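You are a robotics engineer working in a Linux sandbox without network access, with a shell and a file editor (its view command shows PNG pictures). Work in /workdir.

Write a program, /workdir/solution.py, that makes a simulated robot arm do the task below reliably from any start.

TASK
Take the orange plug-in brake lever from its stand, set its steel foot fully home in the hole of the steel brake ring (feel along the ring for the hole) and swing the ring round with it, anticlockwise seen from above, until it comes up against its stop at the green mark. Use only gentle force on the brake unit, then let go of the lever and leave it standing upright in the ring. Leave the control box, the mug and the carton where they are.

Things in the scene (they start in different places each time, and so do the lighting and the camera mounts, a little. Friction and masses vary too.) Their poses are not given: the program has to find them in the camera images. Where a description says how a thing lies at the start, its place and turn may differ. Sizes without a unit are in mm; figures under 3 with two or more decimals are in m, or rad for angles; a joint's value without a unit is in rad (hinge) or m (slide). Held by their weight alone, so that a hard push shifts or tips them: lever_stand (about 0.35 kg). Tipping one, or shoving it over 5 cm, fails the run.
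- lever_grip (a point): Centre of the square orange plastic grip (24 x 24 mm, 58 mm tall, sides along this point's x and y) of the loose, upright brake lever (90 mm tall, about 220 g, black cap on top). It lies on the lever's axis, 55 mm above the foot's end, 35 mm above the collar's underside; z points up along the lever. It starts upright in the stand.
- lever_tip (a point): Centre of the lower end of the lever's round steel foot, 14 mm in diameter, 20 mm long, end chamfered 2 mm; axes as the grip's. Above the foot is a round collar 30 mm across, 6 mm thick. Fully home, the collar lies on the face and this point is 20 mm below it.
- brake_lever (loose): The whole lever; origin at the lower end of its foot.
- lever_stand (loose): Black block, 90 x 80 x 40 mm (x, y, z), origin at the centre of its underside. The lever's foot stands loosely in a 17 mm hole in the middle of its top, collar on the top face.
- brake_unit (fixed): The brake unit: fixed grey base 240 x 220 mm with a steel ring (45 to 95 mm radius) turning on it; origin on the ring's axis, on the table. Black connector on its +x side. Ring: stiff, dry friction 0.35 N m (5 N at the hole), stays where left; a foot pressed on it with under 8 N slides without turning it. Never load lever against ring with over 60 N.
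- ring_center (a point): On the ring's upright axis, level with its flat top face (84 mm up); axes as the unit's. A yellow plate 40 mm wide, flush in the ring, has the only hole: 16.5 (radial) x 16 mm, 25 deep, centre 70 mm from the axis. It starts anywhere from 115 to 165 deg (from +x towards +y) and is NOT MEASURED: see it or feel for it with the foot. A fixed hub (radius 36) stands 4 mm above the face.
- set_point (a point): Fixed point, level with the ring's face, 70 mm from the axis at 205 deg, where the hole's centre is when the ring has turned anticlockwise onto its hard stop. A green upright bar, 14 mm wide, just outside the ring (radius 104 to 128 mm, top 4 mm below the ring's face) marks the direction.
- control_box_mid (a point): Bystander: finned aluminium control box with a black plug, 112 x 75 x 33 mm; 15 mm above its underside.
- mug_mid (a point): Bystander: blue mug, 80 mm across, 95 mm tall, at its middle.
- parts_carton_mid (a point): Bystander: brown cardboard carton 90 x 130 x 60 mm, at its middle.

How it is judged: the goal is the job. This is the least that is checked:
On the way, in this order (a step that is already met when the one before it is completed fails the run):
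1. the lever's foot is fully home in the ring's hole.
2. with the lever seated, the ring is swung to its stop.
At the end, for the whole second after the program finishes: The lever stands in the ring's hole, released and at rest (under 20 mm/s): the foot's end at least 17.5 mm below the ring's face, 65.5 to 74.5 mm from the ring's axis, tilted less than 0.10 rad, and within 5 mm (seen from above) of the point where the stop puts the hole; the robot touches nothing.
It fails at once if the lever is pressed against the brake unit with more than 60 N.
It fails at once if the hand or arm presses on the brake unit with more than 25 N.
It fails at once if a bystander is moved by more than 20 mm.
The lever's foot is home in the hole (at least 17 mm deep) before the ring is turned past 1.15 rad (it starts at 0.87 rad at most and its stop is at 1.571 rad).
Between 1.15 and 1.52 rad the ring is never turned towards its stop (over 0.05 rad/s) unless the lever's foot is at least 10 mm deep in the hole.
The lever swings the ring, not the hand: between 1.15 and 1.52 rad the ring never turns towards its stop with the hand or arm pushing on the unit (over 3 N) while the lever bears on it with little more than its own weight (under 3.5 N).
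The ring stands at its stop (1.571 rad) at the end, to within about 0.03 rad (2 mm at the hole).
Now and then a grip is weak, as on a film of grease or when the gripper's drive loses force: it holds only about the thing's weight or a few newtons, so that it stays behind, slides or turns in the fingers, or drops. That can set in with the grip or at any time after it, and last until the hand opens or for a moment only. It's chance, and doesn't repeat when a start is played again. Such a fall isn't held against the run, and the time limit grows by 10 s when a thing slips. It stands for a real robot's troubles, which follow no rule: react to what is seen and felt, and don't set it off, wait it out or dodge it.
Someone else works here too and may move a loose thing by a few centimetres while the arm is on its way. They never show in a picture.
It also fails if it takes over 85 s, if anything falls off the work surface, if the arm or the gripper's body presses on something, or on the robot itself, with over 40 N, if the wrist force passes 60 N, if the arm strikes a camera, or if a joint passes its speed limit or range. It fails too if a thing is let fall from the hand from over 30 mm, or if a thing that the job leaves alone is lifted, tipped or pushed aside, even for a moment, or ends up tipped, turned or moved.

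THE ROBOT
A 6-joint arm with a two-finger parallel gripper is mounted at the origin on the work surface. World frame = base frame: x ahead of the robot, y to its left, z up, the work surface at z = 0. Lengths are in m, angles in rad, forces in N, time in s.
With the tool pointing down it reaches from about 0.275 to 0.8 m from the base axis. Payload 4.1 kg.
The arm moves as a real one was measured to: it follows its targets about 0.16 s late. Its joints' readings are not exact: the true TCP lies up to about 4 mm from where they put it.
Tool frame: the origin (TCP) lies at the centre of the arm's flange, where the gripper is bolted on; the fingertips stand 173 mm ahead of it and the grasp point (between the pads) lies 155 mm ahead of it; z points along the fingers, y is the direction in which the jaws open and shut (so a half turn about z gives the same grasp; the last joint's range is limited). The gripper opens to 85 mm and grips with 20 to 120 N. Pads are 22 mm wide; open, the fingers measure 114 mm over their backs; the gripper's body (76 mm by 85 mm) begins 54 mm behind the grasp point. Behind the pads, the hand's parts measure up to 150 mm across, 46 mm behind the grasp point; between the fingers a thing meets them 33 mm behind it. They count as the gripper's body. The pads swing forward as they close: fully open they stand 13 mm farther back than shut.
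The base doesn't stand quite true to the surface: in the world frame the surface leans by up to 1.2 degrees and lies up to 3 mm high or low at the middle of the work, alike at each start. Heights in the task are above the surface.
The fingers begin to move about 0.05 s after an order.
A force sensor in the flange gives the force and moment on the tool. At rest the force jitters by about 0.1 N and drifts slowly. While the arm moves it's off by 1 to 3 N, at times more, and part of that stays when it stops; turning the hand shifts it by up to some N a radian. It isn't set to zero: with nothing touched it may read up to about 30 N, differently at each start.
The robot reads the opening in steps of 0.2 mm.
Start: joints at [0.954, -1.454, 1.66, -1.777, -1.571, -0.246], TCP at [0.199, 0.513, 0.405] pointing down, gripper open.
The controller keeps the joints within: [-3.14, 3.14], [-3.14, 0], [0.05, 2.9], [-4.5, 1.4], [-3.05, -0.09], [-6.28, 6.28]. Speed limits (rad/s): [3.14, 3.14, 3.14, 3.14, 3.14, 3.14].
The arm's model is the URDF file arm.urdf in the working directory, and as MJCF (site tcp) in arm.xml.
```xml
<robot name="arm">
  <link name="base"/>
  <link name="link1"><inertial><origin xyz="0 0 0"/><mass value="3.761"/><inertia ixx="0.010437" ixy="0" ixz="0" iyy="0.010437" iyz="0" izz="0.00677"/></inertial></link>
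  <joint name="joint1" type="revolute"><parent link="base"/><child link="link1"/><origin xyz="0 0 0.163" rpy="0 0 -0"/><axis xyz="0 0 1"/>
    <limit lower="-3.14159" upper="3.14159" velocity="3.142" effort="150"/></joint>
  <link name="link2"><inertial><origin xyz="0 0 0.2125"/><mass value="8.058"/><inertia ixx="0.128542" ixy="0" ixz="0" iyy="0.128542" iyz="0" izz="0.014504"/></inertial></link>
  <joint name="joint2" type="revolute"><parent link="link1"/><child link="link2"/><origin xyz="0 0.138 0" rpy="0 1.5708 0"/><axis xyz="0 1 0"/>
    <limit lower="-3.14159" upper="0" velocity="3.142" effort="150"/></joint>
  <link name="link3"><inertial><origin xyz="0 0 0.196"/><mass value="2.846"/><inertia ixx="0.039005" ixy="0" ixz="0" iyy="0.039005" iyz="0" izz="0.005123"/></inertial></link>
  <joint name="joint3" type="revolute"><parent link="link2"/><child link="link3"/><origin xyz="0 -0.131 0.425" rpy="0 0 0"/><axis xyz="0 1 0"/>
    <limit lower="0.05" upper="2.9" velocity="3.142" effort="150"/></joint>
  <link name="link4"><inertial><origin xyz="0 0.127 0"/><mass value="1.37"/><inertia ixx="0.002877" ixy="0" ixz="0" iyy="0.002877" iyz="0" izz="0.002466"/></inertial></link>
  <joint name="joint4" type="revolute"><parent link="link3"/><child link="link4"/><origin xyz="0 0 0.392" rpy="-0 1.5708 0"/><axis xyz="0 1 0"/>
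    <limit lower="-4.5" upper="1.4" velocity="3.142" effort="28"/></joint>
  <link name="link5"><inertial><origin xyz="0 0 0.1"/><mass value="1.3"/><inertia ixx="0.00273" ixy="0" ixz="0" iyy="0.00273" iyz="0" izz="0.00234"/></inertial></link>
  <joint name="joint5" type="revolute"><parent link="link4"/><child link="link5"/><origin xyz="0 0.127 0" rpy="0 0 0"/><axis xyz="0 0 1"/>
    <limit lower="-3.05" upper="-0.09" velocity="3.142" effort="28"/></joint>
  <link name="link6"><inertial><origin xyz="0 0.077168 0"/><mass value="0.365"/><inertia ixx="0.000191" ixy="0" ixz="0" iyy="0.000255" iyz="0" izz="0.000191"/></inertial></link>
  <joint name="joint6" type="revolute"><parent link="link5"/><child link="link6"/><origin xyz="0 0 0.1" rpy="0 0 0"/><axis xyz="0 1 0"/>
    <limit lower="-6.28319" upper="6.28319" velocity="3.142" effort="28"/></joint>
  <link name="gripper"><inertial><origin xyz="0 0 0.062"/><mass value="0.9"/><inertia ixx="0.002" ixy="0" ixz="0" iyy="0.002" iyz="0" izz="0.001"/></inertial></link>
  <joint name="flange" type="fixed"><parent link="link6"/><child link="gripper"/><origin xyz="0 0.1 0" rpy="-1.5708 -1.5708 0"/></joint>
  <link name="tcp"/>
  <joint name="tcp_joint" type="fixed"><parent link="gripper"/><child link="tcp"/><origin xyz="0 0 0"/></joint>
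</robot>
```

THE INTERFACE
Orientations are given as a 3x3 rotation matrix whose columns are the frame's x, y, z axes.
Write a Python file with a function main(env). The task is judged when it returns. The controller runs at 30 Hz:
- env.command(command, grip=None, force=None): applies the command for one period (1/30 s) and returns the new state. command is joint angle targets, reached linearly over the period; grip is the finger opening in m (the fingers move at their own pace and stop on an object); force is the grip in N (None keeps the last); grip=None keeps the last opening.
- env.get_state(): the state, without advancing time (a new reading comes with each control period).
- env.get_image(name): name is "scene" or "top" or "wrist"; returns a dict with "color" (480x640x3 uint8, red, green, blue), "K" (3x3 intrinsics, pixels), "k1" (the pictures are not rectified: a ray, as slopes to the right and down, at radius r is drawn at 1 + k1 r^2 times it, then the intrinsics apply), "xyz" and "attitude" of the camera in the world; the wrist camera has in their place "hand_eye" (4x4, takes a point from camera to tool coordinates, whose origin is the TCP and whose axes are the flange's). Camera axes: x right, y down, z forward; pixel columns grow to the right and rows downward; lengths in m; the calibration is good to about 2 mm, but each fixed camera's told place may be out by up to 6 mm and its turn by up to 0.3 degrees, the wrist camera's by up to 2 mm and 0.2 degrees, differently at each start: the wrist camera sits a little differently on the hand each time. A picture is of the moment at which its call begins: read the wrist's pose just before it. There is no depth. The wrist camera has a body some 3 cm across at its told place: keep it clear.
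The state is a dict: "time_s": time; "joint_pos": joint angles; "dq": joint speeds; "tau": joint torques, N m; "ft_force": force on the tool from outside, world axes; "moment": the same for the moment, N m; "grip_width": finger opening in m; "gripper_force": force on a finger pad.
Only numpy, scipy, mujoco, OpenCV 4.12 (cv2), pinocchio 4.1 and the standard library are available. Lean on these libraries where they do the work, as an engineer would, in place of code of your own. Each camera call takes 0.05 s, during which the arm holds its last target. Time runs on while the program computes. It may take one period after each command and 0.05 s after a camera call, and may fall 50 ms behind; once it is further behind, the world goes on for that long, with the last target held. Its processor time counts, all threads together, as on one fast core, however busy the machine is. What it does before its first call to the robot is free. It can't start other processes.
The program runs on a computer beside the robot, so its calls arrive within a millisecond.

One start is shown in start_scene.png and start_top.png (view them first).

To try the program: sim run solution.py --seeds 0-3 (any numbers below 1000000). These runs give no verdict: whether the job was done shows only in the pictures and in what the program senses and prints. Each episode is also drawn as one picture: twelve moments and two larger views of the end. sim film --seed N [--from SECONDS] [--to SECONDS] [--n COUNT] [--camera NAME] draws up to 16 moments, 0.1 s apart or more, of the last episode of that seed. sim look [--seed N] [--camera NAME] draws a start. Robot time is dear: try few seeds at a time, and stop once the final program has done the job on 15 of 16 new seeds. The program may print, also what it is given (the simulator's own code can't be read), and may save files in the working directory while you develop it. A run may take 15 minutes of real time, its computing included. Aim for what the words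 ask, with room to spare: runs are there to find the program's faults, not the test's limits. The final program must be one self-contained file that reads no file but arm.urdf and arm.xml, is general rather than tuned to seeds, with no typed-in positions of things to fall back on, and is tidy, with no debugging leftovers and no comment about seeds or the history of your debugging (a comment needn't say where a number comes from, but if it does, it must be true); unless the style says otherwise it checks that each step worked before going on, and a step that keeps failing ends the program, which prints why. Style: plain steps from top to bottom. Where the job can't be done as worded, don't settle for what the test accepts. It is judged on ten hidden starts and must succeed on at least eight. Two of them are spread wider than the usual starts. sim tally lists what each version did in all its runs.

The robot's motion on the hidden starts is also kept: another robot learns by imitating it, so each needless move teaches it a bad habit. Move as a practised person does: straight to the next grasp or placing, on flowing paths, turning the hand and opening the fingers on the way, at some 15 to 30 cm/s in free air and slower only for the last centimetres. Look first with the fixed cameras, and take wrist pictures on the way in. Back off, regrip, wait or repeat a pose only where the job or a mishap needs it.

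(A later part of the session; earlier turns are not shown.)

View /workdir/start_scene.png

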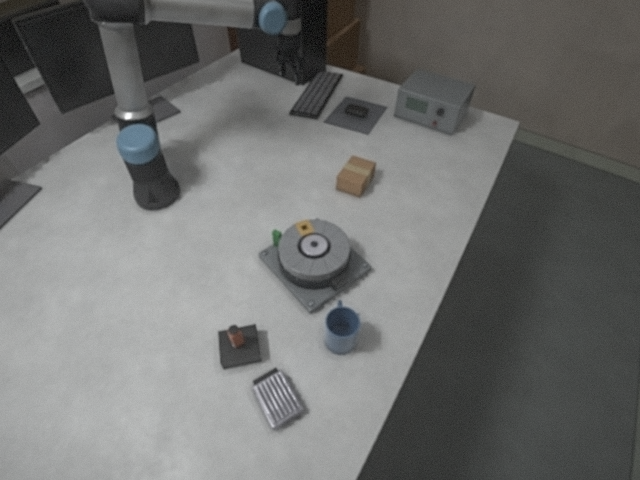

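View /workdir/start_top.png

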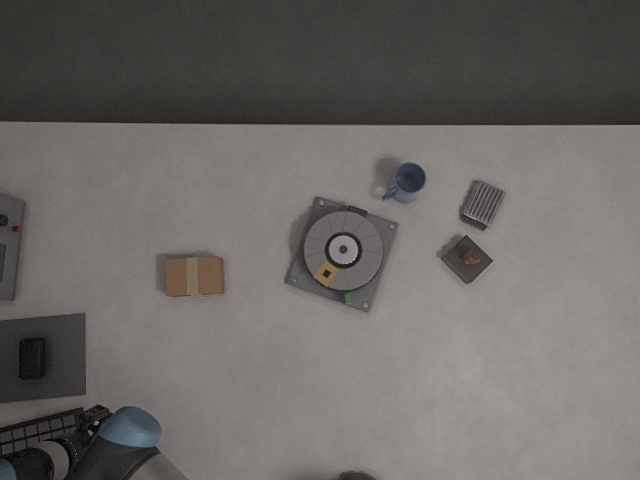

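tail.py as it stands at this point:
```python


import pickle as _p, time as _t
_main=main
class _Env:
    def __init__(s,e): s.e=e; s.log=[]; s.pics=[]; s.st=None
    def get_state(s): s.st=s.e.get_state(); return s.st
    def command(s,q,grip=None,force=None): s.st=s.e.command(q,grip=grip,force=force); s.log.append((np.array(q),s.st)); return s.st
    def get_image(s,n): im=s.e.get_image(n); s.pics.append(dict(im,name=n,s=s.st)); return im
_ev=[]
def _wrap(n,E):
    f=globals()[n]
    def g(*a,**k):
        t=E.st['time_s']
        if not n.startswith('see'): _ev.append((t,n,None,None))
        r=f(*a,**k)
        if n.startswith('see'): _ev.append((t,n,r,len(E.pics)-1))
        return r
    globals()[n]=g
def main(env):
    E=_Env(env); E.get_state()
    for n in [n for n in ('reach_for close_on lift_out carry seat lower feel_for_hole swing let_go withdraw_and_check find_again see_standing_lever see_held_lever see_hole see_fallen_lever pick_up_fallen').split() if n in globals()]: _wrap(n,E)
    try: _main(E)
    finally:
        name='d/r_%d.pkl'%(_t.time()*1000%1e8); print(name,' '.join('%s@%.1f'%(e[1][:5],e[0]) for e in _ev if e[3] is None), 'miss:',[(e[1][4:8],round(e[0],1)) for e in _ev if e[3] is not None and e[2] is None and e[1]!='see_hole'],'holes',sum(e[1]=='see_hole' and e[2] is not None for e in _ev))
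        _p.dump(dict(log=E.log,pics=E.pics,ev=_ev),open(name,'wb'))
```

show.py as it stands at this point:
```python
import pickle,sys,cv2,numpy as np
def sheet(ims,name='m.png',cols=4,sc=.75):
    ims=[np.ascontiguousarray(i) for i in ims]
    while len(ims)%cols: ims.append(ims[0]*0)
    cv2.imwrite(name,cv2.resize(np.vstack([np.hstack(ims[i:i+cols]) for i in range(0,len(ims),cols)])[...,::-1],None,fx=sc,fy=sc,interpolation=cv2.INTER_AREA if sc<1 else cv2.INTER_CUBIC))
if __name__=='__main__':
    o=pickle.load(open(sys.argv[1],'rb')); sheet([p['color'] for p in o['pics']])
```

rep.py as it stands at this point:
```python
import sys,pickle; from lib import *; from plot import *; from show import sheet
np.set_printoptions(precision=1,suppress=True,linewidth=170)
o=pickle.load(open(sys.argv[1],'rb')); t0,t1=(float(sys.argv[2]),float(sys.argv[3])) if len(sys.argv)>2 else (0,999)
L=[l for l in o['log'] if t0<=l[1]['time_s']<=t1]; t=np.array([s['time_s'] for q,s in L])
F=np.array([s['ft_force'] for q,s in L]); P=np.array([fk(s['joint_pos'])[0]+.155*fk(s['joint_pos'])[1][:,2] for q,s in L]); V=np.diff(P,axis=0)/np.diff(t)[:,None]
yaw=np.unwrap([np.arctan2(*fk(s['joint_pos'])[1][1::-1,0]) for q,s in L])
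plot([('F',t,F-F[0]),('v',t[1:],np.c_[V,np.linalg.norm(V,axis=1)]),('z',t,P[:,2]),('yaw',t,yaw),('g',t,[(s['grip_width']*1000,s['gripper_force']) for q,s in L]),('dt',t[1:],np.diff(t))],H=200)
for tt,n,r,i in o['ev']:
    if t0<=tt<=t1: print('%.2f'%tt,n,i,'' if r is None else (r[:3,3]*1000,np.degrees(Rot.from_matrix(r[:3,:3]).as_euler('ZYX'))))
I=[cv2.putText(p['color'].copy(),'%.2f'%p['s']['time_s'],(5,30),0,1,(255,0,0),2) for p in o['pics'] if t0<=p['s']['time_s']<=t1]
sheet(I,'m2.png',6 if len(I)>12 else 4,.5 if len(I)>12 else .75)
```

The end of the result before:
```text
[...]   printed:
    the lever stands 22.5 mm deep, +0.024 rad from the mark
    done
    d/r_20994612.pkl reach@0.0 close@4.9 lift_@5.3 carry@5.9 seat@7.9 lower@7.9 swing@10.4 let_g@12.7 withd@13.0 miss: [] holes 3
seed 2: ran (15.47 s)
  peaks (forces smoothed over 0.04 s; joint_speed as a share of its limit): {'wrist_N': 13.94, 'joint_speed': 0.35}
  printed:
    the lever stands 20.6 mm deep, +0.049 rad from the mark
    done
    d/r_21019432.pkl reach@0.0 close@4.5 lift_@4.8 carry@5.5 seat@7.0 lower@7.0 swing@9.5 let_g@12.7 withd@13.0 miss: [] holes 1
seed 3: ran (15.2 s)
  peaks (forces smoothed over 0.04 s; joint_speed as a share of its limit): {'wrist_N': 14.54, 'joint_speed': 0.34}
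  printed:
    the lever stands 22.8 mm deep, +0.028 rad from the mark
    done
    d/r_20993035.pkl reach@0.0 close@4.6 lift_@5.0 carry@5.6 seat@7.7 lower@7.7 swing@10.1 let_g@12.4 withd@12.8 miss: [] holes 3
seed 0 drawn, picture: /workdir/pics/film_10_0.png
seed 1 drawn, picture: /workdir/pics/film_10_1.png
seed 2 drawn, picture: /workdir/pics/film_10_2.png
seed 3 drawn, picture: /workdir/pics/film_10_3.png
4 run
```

```bash
cd /workdir; rm d/r_21090835.pkl; python3 - <<'E'
s=open('tail.py').read()
s=s.replace("        _p.dump(dict(log=E.log,pics=E.pics,ev=_ev),open(name,'wb'))","        _p.dump(dict(log=E.log,pics=[dict(p,color=cv2.imencode('.jpg',p['color'],[cv2.IMWRITE_JPEG_QUALITY,97,cv2.IMWRITE_JPEG_SAMPLING_FACTOR,cv2.IMWRITE_JPEG_SAMPLING_FACTOR_444])[1]) for p in E.pics],ev=_ev),open(name,'wb'))")
open('tail.py','w').write(s)
open('show.py','a').write('''
def load(f):
    o=pickle.load(open(f,'rb'))
    for p in o['pics']:
        if p['color'].ndim<3: p['color']=cv2.imdecode(p['color'],1)
    return o
''')
s=open('rep.py').read().replace("pickle.load(open(sys.argv[1],'rb'))","load(sys.argv[1])").replace("import sheet","import sheet,load"); open('rep.py','w').write(s)
E
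python3 rep.py d/r_21019432.pkl
```

View /workdir/pics/film_10_0.png

View /workdir/m.png

View /workdir/m2.png

```text
0.00 reach_for None 
2.70 see_standing_lever 2 (array([ 472.1, -108. ,   80.9]), array([-37.5,   0. ,   0. ]))
3.02 see_standing_lever 3 (array([ 471.1, -107.1,   76. ]), array([-39.3,   0. ,   0. ]))
3.33 see_standing_lever 4 (array([ 471.2, -106.4,   75.8]), array([-40.1,   0. ,   0. ]))
3.65 see_standing_lever 5 (array([ 471.3, -106.5,   76.7]), array([-40.,   0.,   0.]))
3.93 see_standing_lever 6 (array([ 470.9, -106.4,   76.2]), array([-40.7,   0. ,   0. ]))
4.25 see_standing_lever 7 (array([ 470.9, -106.3,   76.3]), array([-40.5,   0. ,   0. ]))
4.47 see_standing_lever 8 (array([ 470.8, -106.3,   76.2]), array([-40.8,   0. ,   0. ]))
4.47 close_on None 
4.85 see_held_lever 9 (array([ 0.1,  0.2, 12.4]), array([  0. ,  -0.4, 180. ]))
4.85 lift_out None 
5.30 see_held_lever 10 (array([ 0.1,  0.2, 12.4]), array([  0. ,  -0.4, 180. ]))
5.45 see_held_lever 11 (array([ 0.2,  0.2, 12.4]), array([  0. ,  -0.4, 180. ]))
5.45 carry None 
5.80 see_held_lever 12 (array([ 0.2,  0.2, 12.4]), array([  0. ,  -0.3, 180. ]))
5.80 see_hole 12 
6.15 see_held_lever 13 (array([ 0.3,  0.2, 12.4]), array([  0. ,  -0.3, 180. ]))
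6.15 see_hole 13 
6.50 see_held_lever 14 (array([ 0.2,  0.2, 12.5]), array([  0. ,  -0.2, 180. ]))
6.50 see_hole 14 
6.85 see_held_lever 15 (array([ 0. ,  0.2, 13. ]), array([  0. ,  -0.2, 180. ]))
6.85 see_hole 15 (array([618. , 168.1,  90.1]), array([113.7,   0. ,   0. ]))
7.03 see_held_lever 16 (array([ 0.2,  0.2, 12.6]), array([  0. ,  -0.3, 180. ]))
7.03 see_hole 16 
7.03 seat None 
7.03 lower None 
7.25 see_held_lever 17 (array([ 0.2,  0.2, 12.6]), array([  0. ,  -0.3, 180. ]))
7.25 see_hole 17 
9.47 see_held_lever 18 (array([ 0.1,  0.2, 12.4]), array([  0. ,  -0.5, 180. ]))
9.47 swing None 
10.08 see_held_lever 19 (array([ 0.1,  0.2, 12.4]), array([  0. ,  -0.5, 180. ]))
10.70 see_held_lever 20 (array([ 0.2,  0.2, 12.4]), array([  0. ,  -0.5, 180. ]))
12.68 let_go None 
13.02 withdraw_and_check None 
13.72 see_standing_lever 21 (array([576.4,  90.1, 124.5]), array([-160.5,    0. ,    0. ]))
```

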